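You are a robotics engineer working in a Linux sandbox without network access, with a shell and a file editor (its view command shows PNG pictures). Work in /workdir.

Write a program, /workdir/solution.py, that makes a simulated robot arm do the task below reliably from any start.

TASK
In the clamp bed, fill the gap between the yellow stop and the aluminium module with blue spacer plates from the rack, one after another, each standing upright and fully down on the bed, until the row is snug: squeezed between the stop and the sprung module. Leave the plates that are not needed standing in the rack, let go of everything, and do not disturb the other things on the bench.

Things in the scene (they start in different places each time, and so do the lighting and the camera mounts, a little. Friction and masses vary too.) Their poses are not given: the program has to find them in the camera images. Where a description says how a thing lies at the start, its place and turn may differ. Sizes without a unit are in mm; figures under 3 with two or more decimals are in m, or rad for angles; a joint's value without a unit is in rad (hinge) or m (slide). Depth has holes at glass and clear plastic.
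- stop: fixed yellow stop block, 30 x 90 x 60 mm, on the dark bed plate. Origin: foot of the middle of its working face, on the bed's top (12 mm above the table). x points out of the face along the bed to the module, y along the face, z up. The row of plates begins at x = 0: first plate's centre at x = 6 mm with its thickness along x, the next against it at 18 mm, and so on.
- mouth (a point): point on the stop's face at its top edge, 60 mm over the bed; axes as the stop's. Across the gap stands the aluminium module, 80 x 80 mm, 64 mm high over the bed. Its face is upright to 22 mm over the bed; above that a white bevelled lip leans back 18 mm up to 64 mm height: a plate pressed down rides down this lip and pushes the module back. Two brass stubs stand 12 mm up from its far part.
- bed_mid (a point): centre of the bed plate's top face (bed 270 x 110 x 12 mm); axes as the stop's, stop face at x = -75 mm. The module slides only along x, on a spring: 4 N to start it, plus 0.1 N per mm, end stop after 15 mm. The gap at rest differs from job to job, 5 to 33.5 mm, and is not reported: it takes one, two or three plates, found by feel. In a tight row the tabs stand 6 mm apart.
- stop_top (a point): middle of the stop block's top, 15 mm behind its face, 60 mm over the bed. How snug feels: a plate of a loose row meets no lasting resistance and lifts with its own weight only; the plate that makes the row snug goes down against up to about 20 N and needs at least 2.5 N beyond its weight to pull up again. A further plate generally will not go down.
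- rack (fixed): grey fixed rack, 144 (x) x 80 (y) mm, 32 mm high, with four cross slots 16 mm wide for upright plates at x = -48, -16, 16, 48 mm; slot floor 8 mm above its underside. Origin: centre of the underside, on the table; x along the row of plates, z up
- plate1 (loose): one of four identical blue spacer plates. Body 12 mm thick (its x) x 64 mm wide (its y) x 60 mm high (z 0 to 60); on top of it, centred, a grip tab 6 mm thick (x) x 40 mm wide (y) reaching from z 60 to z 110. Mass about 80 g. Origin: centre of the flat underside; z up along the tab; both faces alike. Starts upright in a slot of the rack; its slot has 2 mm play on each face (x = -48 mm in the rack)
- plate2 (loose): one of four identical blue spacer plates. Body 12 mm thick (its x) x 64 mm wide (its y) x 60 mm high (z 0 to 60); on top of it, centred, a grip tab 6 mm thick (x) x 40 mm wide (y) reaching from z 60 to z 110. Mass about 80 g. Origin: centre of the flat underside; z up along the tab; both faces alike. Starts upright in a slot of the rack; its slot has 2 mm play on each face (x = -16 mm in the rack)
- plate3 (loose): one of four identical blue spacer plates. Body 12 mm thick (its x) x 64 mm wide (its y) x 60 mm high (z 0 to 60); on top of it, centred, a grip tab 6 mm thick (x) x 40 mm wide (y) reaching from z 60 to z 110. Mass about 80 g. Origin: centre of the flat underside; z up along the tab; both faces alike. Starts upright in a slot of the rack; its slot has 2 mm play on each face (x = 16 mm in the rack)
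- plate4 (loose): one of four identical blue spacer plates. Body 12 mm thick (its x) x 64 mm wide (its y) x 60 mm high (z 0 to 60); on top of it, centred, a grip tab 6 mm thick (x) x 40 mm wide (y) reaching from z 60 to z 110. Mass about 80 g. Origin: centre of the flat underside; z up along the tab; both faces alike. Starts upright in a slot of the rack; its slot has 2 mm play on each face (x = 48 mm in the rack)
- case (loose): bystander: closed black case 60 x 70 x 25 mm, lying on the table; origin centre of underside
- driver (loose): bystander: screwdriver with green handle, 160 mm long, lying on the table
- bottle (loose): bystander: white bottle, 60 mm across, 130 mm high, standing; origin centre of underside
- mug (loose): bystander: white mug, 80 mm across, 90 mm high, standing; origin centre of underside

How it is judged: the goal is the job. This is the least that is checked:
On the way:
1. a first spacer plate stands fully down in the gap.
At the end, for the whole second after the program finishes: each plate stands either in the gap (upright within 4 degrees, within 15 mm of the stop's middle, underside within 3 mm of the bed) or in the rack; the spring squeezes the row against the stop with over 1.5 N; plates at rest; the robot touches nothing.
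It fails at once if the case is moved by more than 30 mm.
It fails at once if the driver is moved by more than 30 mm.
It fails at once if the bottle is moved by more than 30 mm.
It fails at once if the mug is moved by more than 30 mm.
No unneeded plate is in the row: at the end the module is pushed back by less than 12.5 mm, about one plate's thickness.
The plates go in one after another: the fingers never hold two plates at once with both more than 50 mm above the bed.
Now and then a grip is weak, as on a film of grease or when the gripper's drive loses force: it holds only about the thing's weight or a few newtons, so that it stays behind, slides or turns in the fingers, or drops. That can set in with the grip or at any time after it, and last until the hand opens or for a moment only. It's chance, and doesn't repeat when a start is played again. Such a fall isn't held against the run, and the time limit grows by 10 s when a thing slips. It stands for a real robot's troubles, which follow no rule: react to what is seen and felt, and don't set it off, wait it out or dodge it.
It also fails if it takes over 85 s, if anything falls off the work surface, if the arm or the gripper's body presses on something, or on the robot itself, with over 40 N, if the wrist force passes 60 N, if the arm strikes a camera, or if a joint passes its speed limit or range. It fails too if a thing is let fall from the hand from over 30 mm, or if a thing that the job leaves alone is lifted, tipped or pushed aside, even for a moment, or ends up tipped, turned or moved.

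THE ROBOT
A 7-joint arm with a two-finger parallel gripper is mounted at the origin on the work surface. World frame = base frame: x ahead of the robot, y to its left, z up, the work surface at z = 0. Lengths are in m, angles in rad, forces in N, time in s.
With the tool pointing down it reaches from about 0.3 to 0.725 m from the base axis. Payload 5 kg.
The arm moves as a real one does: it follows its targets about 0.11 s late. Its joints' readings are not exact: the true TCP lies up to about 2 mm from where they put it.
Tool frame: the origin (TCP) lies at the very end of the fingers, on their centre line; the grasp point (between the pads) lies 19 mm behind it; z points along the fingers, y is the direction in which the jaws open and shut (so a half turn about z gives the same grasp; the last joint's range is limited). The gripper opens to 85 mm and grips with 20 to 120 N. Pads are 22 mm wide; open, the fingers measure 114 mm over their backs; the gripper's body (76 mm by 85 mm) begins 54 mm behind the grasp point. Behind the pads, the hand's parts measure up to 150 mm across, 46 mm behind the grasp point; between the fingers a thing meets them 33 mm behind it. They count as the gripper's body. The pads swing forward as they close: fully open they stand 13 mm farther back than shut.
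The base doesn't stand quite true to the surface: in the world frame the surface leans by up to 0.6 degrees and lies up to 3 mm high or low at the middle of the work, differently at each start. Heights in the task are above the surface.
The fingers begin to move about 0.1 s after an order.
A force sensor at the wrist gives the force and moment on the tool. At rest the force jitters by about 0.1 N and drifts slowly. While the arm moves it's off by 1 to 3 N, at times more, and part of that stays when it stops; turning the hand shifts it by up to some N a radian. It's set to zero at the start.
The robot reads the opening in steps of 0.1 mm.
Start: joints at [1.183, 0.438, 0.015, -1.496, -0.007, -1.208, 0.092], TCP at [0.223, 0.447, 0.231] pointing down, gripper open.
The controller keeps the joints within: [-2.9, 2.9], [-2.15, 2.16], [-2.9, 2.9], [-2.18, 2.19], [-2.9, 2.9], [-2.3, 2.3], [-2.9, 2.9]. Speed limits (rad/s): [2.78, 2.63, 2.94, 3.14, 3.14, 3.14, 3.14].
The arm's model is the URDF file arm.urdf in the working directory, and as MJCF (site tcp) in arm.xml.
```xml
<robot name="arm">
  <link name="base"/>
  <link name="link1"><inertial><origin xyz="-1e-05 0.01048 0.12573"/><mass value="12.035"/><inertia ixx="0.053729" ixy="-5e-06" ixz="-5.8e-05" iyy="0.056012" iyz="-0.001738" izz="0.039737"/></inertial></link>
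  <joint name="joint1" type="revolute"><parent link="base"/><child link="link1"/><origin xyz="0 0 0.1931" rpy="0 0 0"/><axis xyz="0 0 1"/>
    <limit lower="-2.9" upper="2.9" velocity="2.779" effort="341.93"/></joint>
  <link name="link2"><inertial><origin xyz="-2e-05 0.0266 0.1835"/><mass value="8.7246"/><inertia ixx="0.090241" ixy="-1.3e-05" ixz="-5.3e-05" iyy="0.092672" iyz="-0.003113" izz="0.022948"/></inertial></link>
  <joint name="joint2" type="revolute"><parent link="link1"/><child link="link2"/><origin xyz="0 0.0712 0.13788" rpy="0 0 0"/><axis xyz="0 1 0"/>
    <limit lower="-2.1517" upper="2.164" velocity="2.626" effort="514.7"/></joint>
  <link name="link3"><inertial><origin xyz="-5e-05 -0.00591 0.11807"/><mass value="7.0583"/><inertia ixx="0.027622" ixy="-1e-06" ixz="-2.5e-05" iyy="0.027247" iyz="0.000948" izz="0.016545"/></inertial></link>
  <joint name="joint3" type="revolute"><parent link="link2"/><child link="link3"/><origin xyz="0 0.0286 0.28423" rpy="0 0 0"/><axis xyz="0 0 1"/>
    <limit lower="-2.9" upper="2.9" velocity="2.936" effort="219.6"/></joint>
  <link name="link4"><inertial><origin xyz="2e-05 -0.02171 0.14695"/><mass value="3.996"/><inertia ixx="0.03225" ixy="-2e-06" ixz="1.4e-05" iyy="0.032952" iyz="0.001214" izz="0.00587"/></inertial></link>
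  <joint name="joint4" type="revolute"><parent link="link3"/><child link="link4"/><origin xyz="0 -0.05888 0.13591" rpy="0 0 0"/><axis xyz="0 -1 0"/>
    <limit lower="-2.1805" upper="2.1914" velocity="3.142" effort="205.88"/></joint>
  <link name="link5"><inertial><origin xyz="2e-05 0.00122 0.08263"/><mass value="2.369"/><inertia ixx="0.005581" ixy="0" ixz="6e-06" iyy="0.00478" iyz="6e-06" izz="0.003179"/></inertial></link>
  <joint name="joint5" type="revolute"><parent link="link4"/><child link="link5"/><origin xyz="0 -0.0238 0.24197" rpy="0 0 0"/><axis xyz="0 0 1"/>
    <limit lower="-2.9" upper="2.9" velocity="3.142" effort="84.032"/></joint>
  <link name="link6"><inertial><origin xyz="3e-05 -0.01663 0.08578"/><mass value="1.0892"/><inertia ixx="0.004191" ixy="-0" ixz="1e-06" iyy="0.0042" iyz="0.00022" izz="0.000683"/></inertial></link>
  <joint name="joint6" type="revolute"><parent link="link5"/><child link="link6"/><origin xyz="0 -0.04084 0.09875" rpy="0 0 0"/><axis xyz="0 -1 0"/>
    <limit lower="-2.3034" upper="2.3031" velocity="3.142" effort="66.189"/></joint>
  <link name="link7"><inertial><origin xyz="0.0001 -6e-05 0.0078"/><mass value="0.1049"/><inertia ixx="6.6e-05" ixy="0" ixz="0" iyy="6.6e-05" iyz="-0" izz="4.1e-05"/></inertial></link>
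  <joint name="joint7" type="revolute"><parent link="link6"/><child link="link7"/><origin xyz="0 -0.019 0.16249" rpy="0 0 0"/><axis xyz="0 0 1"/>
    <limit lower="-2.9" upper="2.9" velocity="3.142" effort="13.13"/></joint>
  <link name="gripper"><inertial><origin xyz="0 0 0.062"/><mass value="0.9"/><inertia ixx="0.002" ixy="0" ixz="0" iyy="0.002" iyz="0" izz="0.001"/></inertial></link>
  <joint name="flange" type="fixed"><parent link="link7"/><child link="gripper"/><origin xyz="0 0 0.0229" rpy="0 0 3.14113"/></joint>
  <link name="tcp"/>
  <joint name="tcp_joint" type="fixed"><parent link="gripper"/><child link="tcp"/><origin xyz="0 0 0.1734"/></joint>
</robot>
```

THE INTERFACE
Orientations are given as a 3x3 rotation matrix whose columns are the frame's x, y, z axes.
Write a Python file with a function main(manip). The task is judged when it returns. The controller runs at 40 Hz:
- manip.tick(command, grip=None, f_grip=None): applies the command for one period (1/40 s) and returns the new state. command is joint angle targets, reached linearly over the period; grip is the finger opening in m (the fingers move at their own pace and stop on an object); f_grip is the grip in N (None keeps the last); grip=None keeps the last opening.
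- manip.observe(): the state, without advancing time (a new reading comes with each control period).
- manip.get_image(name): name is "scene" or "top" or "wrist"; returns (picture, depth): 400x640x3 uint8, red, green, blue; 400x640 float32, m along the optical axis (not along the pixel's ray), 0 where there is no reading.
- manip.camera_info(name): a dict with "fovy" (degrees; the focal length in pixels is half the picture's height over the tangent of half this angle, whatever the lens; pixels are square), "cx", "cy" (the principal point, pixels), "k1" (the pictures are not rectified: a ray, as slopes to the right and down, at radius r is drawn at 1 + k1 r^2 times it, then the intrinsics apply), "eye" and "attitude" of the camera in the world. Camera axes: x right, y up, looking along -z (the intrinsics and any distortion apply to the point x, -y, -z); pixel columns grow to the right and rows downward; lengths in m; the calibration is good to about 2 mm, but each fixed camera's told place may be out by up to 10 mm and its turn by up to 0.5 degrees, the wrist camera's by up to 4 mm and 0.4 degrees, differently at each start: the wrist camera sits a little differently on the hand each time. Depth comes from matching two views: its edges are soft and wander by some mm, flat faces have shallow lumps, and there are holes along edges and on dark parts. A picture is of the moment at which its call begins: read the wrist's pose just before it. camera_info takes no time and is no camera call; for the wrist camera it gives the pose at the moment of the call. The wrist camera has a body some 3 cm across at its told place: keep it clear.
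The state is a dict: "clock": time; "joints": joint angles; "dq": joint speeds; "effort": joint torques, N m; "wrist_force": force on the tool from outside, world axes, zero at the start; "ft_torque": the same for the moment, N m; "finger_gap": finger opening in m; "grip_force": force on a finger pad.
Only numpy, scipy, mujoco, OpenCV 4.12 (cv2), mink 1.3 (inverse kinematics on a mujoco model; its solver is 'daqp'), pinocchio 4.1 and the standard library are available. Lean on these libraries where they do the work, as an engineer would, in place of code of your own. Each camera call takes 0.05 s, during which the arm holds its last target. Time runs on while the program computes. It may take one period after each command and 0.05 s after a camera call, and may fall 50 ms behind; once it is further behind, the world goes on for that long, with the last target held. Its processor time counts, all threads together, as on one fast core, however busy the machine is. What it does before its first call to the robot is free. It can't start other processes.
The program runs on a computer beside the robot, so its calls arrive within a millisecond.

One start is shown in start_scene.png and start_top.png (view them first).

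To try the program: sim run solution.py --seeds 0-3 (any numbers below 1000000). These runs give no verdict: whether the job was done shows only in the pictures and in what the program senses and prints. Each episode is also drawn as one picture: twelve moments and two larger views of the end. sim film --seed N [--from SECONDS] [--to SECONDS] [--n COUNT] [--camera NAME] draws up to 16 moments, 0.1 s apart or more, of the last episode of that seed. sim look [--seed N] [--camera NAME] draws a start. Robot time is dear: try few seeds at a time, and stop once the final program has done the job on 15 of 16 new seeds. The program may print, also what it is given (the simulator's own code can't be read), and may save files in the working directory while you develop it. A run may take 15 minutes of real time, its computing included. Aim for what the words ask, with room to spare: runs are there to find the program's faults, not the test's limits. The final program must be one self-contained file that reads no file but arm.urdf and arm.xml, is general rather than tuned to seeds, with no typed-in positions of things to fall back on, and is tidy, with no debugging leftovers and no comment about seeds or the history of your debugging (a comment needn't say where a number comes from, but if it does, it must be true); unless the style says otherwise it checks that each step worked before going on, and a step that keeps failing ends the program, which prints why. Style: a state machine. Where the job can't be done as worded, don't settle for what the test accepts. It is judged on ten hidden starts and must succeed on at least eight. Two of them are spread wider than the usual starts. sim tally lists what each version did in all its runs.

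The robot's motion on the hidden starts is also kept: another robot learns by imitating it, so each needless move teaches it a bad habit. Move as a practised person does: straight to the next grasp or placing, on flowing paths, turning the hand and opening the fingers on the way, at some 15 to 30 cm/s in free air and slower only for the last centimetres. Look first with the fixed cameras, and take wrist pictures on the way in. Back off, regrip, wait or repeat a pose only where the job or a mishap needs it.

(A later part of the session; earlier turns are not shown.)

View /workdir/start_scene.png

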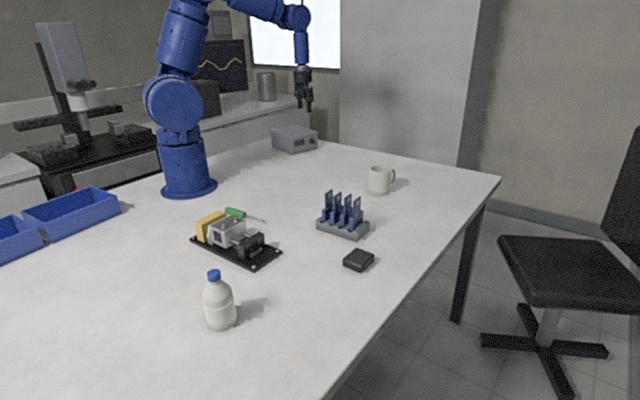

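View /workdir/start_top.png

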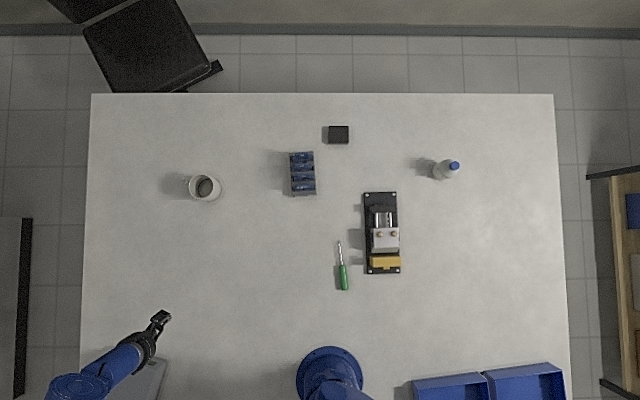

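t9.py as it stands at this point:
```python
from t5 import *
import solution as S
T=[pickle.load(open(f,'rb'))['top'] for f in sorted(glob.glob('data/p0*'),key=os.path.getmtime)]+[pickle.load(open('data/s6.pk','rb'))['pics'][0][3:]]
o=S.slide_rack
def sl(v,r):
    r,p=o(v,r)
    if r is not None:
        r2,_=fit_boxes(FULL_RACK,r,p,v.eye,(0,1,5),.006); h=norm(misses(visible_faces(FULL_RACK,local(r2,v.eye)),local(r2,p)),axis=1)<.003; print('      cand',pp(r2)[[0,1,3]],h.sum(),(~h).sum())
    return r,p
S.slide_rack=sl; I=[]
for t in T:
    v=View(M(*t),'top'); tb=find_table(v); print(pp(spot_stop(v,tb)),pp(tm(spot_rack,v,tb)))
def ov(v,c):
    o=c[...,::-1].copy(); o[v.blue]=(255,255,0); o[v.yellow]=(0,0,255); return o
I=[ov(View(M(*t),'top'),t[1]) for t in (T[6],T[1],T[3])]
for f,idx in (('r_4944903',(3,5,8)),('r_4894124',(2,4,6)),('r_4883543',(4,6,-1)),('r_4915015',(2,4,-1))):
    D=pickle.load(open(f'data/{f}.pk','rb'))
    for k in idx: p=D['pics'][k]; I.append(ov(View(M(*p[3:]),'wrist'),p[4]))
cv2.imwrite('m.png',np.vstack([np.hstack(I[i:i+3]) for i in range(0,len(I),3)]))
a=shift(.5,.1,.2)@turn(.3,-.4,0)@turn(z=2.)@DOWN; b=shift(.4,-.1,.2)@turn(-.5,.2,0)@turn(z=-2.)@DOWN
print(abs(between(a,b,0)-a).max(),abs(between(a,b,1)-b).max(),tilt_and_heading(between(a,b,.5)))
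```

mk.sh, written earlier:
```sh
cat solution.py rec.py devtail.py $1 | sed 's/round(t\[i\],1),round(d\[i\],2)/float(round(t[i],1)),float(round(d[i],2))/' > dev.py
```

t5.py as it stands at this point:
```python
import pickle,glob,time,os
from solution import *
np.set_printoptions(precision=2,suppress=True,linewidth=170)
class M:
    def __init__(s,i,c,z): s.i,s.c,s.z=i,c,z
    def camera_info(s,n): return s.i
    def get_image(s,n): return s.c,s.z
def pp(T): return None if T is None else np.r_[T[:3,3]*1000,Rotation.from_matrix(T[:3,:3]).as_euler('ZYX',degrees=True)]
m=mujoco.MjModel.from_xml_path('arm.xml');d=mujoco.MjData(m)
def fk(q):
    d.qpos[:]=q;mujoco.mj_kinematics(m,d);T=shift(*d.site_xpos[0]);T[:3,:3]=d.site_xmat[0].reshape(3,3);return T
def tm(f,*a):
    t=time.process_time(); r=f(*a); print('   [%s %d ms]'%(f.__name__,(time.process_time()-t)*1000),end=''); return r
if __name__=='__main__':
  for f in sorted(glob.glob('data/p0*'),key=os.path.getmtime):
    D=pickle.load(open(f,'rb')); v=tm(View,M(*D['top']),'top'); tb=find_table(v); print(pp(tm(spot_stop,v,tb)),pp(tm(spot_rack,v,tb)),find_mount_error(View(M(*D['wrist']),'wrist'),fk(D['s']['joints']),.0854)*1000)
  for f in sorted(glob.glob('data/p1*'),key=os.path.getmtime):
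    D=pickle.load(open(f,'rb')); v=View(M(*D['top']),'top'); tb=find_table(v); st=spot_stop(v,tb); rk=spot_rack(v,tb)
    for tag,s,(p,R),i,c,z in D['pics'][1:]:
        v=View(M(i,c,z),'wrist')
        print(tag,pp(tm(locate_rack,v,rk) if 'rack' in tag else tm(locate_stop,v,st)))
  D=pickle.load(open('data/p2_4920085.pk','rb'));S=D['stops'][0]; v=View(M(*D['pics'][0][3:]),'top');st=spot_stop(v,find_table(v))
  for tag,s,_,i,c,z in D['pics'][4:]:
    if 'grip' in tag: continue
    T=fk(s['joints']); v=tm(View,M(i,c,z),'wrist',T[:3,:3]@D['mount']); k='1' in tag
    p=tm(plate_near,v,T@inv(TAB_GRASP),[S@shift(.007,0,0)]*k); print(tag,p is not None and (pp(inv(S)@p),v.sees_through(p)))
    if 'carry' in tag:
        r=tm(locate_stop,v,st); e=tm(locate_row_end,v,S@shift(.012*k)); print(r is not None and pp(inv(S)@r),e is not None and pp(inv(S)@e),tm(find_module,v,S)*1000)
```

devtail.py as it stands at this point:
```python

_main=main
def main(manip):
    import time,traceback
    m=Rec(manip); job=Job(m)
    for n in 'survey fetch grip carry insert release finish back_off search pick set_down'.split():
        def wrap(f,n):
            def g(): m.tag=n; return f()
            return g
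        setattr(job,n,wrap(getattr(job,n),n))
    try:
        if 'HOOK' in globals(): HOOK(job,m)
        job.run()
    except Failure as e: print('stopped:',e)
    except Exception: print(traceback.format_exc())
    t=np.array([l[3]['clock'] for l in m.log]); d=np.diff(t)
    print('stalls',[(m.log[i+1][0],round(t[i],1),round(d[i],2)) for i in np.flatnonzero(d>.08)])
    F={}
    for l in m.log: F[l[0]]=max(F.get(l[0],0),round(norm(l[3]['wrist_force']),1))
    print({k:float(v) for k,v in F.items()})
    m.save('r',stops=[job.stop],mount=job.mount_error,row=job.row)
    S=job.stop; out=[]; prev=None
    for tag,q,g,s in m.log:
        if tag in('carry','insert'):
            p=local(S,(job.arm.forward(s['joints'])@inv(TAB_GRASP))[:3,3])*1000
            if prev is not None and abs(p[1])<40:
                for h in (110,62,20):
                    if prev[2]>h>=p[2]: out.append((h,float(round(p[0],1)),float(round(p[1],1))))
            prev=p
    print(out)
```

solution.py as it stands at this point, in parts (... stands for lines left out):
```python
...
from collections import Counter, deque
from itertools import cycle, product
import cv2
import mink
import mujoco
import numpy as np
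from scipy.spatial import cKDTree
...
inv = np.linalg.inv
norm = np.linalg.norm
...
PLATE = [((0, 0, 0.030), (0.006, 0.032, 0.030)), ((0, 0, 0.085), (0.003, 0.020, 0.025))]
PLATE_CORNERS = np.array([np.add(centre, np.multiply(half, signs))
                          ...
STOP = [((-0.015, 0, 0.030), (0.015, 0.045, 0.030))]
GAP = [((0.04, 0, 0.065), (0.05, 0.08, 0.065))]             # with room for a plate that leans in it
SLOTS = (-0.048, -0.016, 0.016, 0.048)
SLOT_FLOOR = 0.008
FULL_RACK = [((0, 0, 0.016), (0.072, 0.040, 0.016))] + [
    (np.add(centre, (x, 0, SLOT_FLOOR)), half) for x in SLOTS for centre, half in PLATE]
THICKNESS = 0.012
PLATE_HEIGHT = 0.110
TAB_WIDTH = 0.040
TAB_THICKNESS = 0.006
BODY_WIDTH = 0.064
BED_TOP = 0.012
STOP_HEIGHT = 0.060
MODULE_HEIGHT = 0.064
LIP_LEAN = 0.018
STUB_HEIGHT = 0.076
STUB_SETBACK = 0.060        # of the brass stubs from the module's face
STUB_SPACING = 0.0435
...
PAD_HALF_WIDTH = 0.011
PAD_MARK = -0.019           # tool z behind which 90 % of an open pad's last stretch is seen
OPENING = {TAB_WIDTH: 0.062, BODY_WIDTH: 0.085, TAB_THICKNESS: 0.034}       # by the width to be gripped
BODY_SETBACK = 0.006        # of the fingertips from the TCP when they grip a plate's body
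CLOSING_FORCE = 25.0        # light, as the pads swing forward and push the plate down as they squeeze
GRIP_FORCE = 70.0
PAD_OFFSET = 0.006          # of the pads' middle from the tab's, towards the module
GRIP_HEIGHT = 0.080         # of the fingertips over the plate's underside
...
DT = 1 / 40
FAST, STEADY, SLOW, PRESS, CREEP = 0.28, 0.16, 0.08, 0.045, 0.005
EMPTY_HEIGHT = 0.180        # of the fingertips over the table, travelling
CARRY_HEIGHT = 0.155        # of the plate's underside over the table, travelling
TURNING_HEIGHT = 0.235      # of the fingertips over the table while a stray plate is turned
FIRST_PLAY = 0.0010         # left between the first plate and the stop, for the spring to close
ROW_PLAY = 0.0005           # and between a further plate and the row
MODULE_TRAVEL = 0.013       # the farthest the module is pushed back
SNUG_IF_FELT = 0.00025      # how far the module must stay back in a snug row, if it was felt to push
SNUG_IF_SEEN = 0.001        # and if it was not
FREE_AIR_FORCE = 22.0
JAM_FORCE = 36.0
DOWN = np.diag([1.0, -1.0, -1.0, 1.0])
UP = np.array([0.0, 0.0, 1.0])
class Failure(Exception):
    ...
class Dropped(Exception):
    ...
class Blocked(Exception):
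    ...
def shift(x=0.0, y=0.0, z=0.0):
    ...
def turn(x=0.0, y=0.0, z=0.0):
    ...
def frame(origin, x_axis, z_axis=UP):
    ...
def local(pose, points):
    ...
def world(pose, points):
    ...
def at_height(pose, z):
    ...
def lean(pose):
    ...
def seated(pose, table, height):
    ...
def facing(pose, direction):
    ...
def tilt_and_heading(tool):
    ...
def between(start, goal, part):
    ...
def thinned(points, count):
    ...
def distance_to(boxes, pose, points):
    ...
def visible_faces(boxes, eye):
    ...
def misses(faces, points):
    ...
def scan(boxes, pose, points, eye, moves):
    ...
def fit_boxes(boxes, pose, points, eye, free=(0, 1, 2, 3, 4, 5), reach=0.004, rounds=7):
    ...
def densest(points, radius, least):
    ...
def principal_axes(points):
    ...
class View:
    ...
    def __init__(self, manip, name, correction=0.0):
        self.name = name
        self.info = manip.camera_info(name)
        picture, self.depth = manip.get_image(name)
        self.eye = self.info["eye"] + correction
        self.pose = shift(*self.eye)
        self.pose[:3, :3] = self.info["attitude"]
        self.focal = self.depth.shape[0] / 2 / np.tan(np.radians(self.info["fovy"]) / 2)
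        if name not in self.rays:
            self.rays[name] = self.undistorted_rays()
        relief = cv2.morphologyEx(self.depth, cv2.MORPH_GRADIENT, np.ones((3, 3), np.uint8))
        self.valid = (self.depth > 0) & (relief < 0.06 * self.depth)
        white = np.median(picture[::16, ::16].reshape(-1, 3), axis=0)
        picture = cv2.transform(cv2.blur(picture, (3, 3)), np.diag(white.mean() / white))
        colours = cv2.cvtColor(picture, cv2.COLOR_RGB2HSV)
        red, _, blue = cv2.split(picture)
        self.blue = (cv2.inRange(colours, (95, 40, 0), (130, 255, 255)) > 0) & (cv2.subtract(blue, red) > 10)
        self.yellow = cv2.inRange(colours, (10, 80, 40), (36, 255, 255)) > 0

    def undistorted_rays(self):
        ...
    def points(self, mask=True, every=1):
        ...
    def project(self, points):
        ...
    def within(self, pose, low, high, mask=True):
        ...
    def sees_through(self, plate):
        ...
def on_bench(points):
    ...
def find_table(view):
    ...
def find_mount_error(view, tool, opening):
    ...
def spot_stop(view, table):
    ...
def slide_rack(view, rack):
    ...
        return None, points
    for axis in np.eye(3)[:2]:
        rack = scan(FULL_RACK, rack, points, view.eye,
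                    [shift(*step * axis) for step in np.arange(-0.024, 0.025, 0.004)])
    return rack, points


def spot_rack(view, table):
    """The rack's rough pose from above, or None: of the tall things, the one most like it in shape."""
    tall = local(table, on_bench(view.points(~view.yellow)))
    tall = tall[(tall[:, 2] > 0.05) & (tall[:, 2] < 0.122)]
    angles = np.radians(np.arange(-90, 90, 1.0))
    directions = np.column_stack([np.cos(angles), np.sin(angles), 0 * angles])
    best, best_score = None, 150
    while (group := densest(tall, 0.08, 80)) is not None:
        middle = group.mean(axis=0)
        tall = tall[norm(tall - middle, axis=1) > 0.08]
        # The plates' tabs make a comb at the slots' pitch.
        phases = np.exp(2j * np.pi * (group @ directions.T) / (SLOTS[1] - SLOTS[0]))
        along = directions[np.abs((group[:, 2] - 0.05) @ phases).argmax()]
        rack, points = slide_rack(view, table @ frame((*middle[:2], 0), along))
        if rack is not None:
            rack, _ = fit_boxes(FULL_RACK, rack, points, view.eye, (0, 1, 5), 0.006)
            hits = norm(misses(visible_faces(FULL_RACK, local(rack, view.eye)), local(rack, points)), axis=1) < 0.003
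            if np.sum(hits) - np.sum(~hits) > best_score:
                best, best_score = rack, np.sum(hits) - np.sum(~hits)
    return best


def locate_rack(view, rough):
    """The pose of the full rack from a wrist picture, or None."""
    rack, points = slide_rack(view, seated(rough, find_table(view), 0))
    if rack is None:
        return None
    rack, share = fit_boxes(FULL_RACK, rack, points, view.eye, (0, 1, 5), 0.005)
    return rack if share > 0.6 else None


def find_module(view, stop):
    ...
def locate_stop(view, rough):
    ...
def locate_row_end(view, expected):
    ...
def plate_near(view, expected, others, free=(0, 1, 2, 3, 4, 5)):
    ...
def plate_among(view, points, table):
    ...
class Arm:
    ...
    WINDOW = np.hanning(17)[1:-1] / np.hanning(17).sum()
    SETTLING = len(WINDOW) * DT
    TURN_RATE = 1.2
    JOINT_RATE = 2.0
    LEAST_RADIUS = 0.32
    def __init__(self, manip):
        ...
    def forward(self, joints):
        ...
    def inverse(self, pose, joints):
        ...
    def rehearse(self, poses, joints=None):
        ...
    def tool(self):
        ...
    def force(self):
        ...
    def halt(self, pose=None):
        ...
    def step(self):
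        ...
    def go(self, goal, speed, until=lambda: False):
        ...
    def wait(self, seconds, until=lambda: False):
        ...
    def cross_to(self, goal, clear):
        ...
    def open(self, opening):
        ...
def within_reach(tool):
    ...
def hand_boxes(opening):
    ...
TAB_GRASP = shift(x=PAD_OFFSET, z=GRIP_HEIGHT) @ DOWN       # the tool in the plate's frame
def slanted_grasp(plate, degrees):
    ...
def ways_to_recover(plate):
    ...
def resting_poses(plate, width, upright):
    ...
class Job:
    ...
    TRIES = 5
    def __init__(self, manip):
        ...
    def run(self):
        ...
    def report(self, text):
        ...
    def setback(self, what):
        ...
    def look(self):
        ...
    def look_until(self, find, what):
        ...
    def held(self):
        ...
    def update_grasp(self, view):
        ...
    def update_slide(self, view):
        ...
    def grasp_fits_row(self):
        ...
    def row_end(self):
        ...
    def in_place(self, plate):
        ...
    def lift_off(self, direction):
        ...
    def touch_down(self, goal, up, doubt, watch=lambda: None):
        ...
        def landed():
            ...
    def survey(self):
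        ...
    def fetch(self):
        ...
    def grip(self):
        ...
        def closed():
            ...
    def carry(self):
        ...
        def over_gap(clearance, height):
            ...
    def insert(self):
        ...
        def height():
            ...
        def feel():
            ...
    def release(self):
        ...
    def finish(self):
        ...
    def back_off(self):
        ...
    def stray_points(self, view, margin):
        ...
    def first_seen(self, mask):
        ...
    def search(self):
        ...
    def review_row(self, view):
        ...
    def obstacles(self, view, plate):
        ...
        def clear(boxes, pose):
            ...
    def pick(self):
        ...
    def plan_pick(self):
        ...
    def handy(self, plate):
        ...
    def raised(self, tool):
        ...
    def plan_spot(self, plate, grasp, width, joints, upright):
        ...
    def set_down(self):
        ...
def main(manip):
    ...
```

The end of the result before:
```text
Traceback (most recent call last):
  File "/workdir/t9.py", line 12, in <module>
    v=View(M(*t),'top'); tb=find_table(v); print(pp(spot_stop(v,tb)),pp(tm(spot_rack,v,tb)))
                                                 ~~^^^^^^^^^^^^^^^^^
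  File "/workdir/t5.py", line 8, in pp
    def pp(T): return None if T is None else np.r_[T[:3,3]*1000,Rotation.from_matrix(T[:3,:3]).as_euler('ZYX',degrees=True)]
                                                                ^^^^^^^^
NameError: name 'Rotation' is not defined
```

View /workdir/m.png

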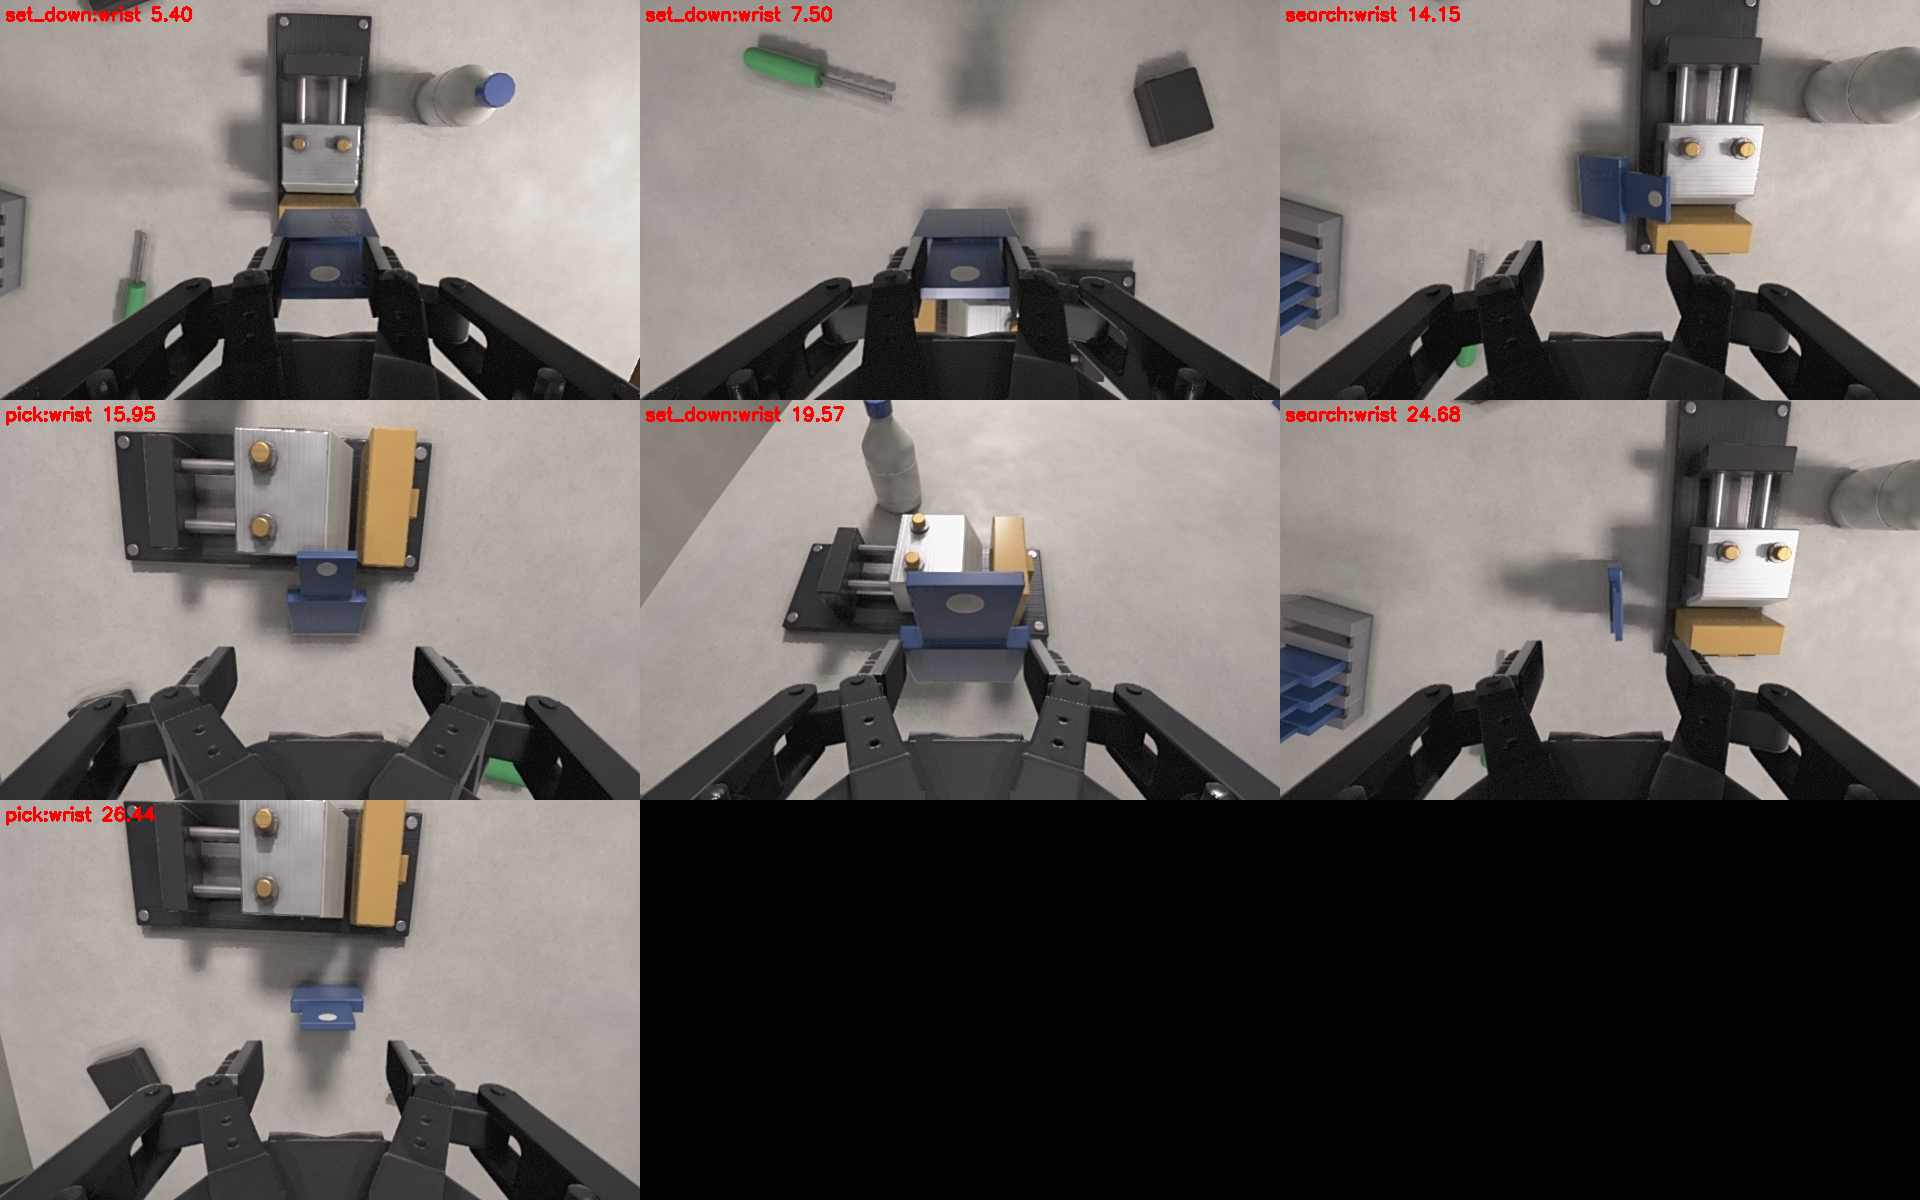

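```bash
cd /workdir; sed -i 's/^from solution import \*/from solution import *\nfrom scipy.spatial.transform import Rotation/' t5.py; OMP_NUM_THREADS=1 python t9.py
```

View /workdir/m.png

```text
      cand [485.89 208.15  78.93] 189 572
      cand [ 560.1  -241.04  -17.6 ] 536 163
      cand [ 651.95 -313.45  -83.94] 107 219
      cand [628.45 385.02  42.93] 126 166
      cand [566.33 175.35 -17.93] 137 568
   [spot_rack 269 ms][416.24 211.28  20.83 -16.25  -0.14   0.57] [ 560.1  -241.04    5.6   -17.6    -0.13    0.57]
      cand [ 608.15 -171.08  -70.58] 224 620
      cand [487.98 293.46  -4.46] 577 284
      cand [ 648.05 -325.97   15.63] 93 138
      cand [678.29 387.63  55.64] 133 165
      cand [ 689.67 -160.15   18.99] 164 626
   [spot_rack 262 ms][ 568.87 -196.76    8.41   20.54    0.44    0.59] [487.98 293.46   0.71  -4.46   0.65   0.35]
      cand [ 610.15 -258.97  -81.11] 241 598
      cand [460.88 206.83 -13.39] 582 240
      cand [ 710.38 -369.62   39.5 ] 111 238
      cand [651.75 396.85  50.03] 140 223
      cand [ 686.65 -241.94    0.79] 173 619
   [spot_rack 270 ms][ 558.51 -248.25   12.33    5.47   -0.52   -0.21] [460.88 206.83  -1.82 -13.39  -0.56  -0.03]
      cand [564.34 222.75  65.98] 179 621
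      cand [ 675.08 -347.84   91.3 ] 105 185
      cand [ 487.66 -194.96    8.17] 545 232
      cand [697.77 370.81  56.85] 143 201
      cand [650.52 211.04 -22.23] 148 602
   [spot_rack 260 ms][502.02 261.79  16.97 -19.62   0.25   0.36] [ 487.66 -194.96    1.6     8.17    0.05    0.44]
      cand [ 579.01 -206.39   80.79] 212 523
      cand [ 625.43 -377.46   32.17] 96 216
      cand [687.63 425.24  39.12] 168 261
      cand [564.65 305.92 -18.24] 608 267
      cand [ 661.45 -203.06   -8.06] 166 572
   [spot_rack 273 ms][ 510.55 -181.74    6.3    -7.01    0.14    0.52] [564.65 305.92  -1.21 -18.24   0.24   0.49]
      cand [530.65 238.78  73.65] 174 630
      cand [ 513.92 -216.95  -14.43] 657 214
      cand [ 658.03 -390.64   27.61] 89 228
      cand [666.96 364.9   42.04] 125 246
      cand [615.81 230.37 -18.89] 139 604
   [spot_rack 248 ms][474.4  276.45   6.49 -18.8    0.48  -0.22] [ 513.92 -216.95   -5.39  -14.43    0.49   -0.18]
      cand [487.92 139.66  87.9 ] 135 763
      cand [624.38 374.55  39.18] 123 253
      cand [ 624.63 -320.89  -84.29] 91 180
      cand [536.35 -98.41  -5.55] 472 285
      cand [571.49 149.55  -2.62] 126 630
   [spot_rack 268 ms][439.9  159.06  14.21  -4.36   0.35  -0.29] [536.35 -98.41   2.75  -5.55   0.34  -0.29]
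0.0 0.0 [-0.1 -0.1  0.   0. ]
```

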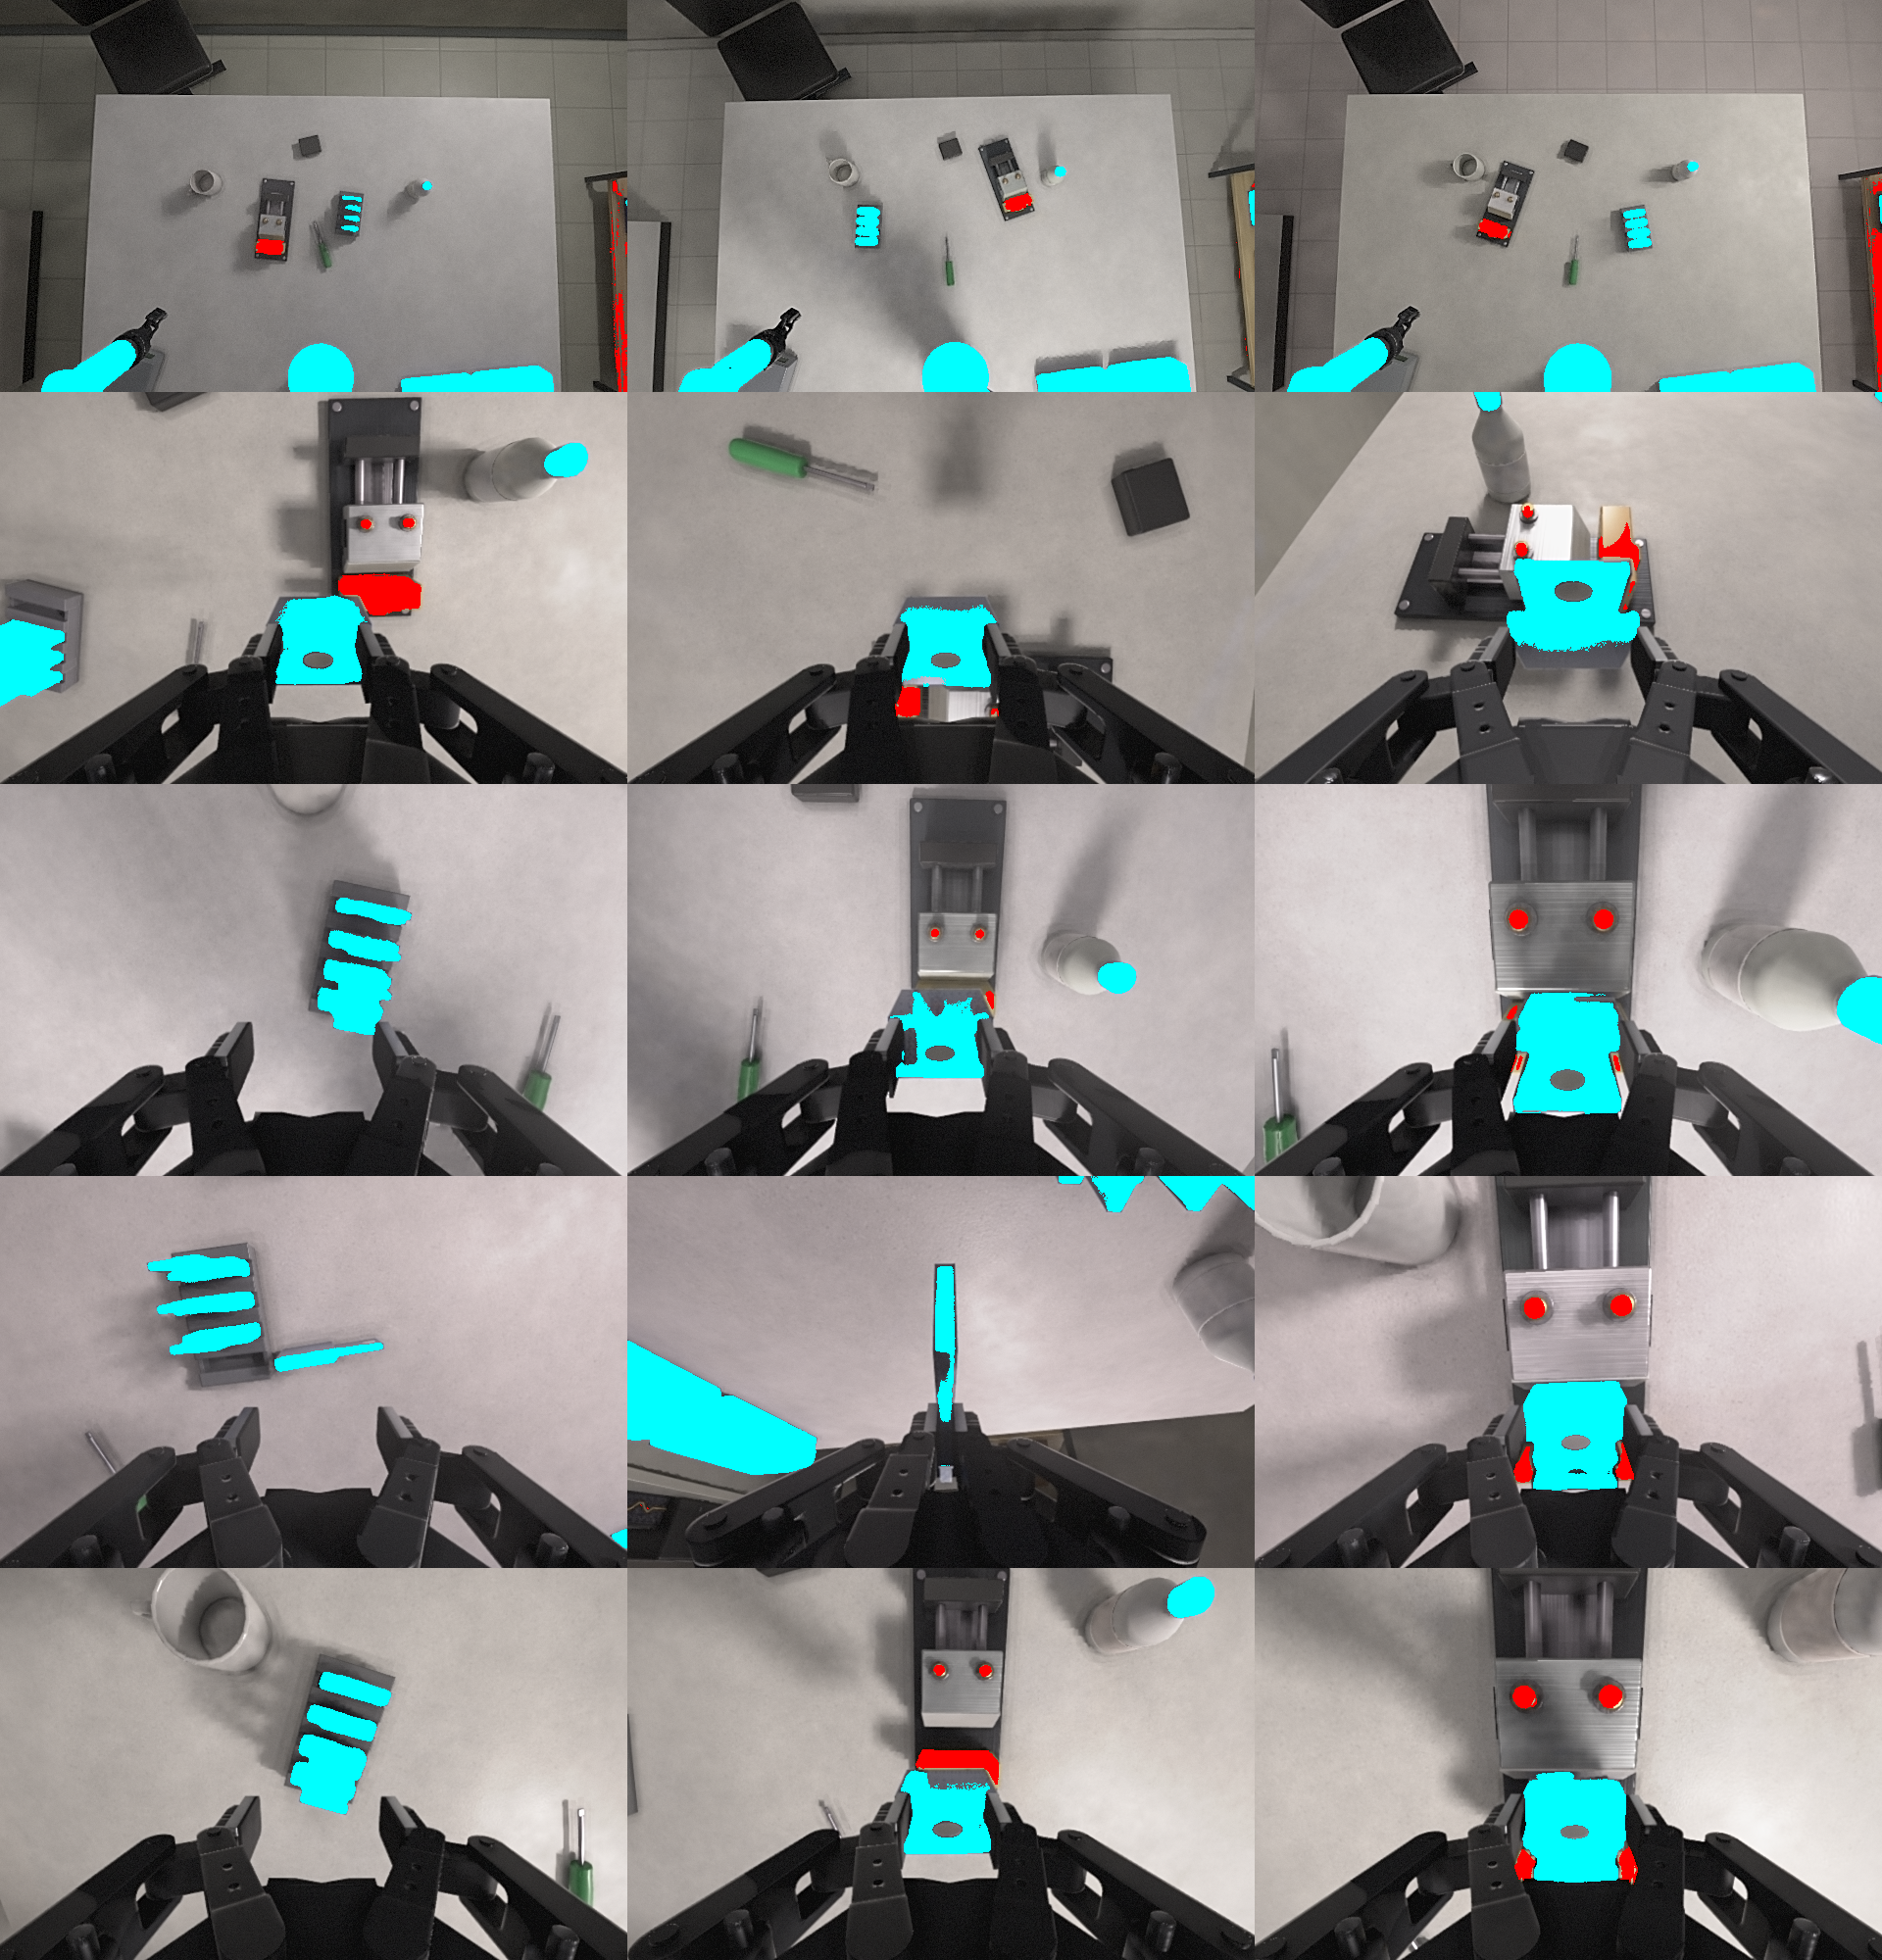

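```bash
cd /workdir; python - <<'E'
s=open('solution.py').read()
def R(a,b,n=1):
    global s
    assert s.count(a)>=1,a
    s=s.replace(a,b)
def B(start,end,new):
    global s
    a=s.index(start); b=s.index(end,a); s=s[:a]+new+s[b:]
B('def spot_rack(','def locate_rack','''def tall_things(view, table):
    """Groups of points in the table's frame that stand as tall as plates; blue ones first."""
    for mask in (view.blue, ~view.yellow):
        tall = local(table, on_bench(view.points(mask)))
        tall = tall[(tall[:, 2] > 0.05) & (tall[:, 2] < 0.122)]
        while (group := densest(tall, 0.075, 60)) is not None:
            yield group
            tall = tall[norm(tall - group.mean(axis=0), axis=1) > 0.075]


def spot_rack(view, table):
    """The rack's rough pose from above, or None: the first tall thing that has its shape."""
    angles = np.radians(np.arange(-90, 90, 1.0))
    directions = np.column_stack([np.cos(angles), np.sin(angles), 0 * angles])
    for group in tall_things(view, table):
        # The plates make a comb at the slots' pitch.
        phases = np.exp(2j * np.pi * (group @ directions.T) / (SLOTS[1] - SLOTS[0]))
        along = directions[np.abs((group[:, 2] - 0.05) @ phases).argmax()]
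        rack, points = slide_rack(view, table @ frame((*group[:, :2].mean(axis=0), 0), along))
        if rack is not None:
            rack, _ = fit_boxes(FULL_RACK, rack, points, view.eye, (0, 1, 5), 0.006)
            faces = visible_faces(FULL_RACK, local(rack, view.eye))
            hits = norm(misses(faces, local(rack, points)), axis=1) < 0.003
            if hits.sum() > 250 and hits.mean() > 0.45:
                return rack
    return None


''')
R('(10, 80, 40)','(10, 70, 40)')
open('solution.py','w').write(s)
d=open('devtail.py').read()
d=d.replace("    except Exception: print(traceback.format_exc())","    except BaseException: print(traceback.format_exc()[-600:])").replace("m.save('r'","m.save(KEY").replace("    m=Rec(manip); job","    KEY='r_%d'%int(abs(manip.camera_info('top')['eye'][0])*1e7)\n    m=Rec(manip); job")
open('devtail.py','w').write(d)
r=open('rec.py').read()
r=r.replace('''f'data/{pre}_{int(abs(s.m.camera_info("top")["eye"][0])*1e7)}.pk\'''',"f'data/{pre}.pk'")
open('rec.py','w').write(r)
E
OMP_NUM_THREADS=1 python t9.py; OMP_NUM_THREADS=1 python t5.py | tail -13; sh mk.sh h.py; sim run dev.py --seeds 1,6
```

```text
      cand [ 560.1  -241.04  -17.6 ] 536 163
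   [spot_rack 37 ms][415.95 210.52  20.82 -16.51  -0.14   0.57] [ 560.1  -241.04    5.6   -17.6    -0.13    0.57]
      cand [487.98 293.46  -4.46] 577 284
   [spot_rack 42 ms][ 568.95 -196.87    8.41   21.11    0.44    0.6 ] [487.98 293.46   0.71  -4.46   0.65   0.35]
      cand [460.88 206.83 -13.39] 582 240
   [spot_rack 47 ms][ 558.51 -248.25   12.33    5.47   -0.52   -0.21] [460.88 206.83  -1.82 -13.39  -0.56  -0.03]
      cand [ 487.66 -194.96    8.17] 545 232
   [spot_rack 44 ms][502.06 262.06  16.97 -19.34   0.25   0.36] [ 487.66 -194.96    1.6     8.17    0.05    0.44]
      cand [564.65 305.92 -18.24] 608 267
   [spot_rack 48 ms][ 510.37 -182.23    6.3    -6.31    0.13    0.52] [564.65 305.92  -1.21 -18.24   0.24   0.49]
      cand [ 513.92 -216.95  -14.42] 658 213
   [spot_rack 47 ms][474.29 276.49   6.49 -18.82   0.48  -0.22] [ 513.92 -216.95   -5.39  -14.42    0.49   -0.18]
      cand [536.47 -98.12  -5.53] 474 283
   [spot_rack 49 ms][439.9  158.71  14.21  -4.36   0.35  -0.29] [536.47 -98.12   2.75  -5.53   0.34  -0.29]
0.0 0.0 [-0.1 -0.1  0.   0. ]
   [locate_stop 15 ms]bedlo [402.76 213.06  12.49 -16.14   0.2    0.04]
   [View 6 ms]   [plate_near 16 ms]carry0:wrist (array([ 63.87, -71.36, 150.41,  -1.96,   0.37,   0.23]), np.float64(0.0))
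   [locate_stop 17 ms]   [locate_row_end 8 ms]   [find_module 1 ms][ 0.06 -8.3   0.36 -0.   -0.    0.  ] [-0.09  0.    0.    0.1   0.    0.  ] [23.96 -9.38]
   [View 7 ms]   [plate_near 16 ms]carry0:wrist (array([ 14.84,   0.3 , 135.03,  -0.61,  -0.15,   0.89]), np.float64(0.0))
   [locate_stop 14 ms]   [locate_row_end 7 ms]   [find_module 1 ms][-0.08 -7.39  0.55 -0.46 -0.02 -0.04] [-0.05 -0.    0.   -0.44  0.    0.  ] [23.79 -8.46]
   [View 7 ms]   [plate_near 14 ms]hold0:wrist (array([ 8.36, -0.43, -0.15, -0.61,  0.33, -0.43]), np.float64(0.0))
   [View 5 ms]   [plate_near 15 ms]rel0:wrist (array([ 6.98,  0.47, -0.1 , -0.19,  0.19, -0.13]), np.float64(0.0))
   [View 8 ms]   [plate_near 30 ms]rel0:wrist (array([ 6.92,  0.88,  0.08, -0.18,  0.06, -0.32]), np.float64(0.0))
   [View 7 ms]   [plate_near 14 ms]carry1:wrist (array([ 23.95,   3.29, 135.16,  -0.18,  -0.14,   1.44]), np.float64(0.0))
   [locate_stop 5 ms]   [locate_row_end 6 ms]   [find_module 0 ms]False [12.54 -0.    0.    0.13  0.    0.  ] [23.98 -8.22]
   [View 7 ms]   [plate_near 13 ms]hold1:wrist (array([18.74,  0.17, -0.03, -0.37,  1.32, -0.14]), np.float64(0.0))
   [View 5 ms]   [plate_near 14 ms]rel1:wrist (array([18.39,  1.57,  0.33, -0.65,  0.29,  0.7 ]), np.float64(0.0))
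   [View 9 ms]   [plate_near 34 ms]rel1:wrist (array([18.54,  0.54,  0.39, -0.74, -0.  ,  0.48]), np.float64(0.0))
seed 1: ran (32.22 s, 0.12 s of it while the program computed)
  peaks (forces smoothed over 0.04 s; joint_speed as a share of its limit): {'wrist_N': 24.94, 'joint_speed': 0.63}
  printed:
      4.9 s  the plate has turned in the fingers
      4.9 s  the plate needs a new grip
     12.0 s  the plate leans by 40 degrees; gripping it across 64 mm
     15.2 s  the plate needs a new grip
     22.4 s  the plate leans by 1 degrees; gripping it across 40 mm
     27.5 s  the gap looks 6.3 mm wide
     29.8 s  plate 1 went down against 3.9 N and -0.15 N m
     29.9 s  plate 1 stands 0.2 mm over the bed; the module is 6.97 mm back
     30.9 s  done: the row of 1 is snug
    stalls [('pick', 12.0, 0.15), ('pick', 22.4, 0.12)]
    {'fetch': 3.9, 'grip': 15.8, 'carry': 17.1, 'set_down': 17.1, 'search': 4.2, 'pick': 3.7, 'insert': 14.4, 'release': 26.8, 'finish': 2.3}
    data/r_4894124.pk
    [(110, 11.8, -2.9), (62, 9.5, -1.1), (20, 6.5, -0.3)]
seed 6: ran (32.37 s, 0.12 s of it while the program computed)
  peaks (forces smoothed over 0.04 s; joint_speed as a share of its limit): {'wrist_N': 26.04, 'joint_speed': 0.66}
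  printed:
      5.0 s  the plate has turned in the fingers
      5.0 s  the plate needs a new grip
     11.9 s  the plate leans by 43 degrees; gripping it across 64 mm
     15.1 s  the plate needs a new grip
     22.5 s  the plate leans by 1 degrees; gripping it across 40 mm
     27.7 s  the gap looks 8.4 mm wide
     29.9 s  plate 1 went down against 2.7 N and 0.31 N m
     30.1 s  plate 1 stands 0.5 mm over the bed; the module is 4.49 mm back
     31.1 s  done: the row of 1 is snug
    stalls [('pick', 12.0, 0.13), ('pick', 22.5, 0.13)]
    {'fetch': 4.7, 'grip': 14.1, 'carry': 12.6, 'set_down': 18.2, 'search': 4.1, 'pick': 3.1, 'insert': 11.4, 'release': 28.8, 'finish': 2.7}
    data/r_5254000.pk
    [(110, 11.4, -0.8), (62, 10.2, -0.4), (20, 6.8, -0.0)]
seed 1 drawn, picture: /workdir/pics/film_36_1.png
seed 6 drawn, picture: /workdir/pics/film_36_6.png
2 run
```

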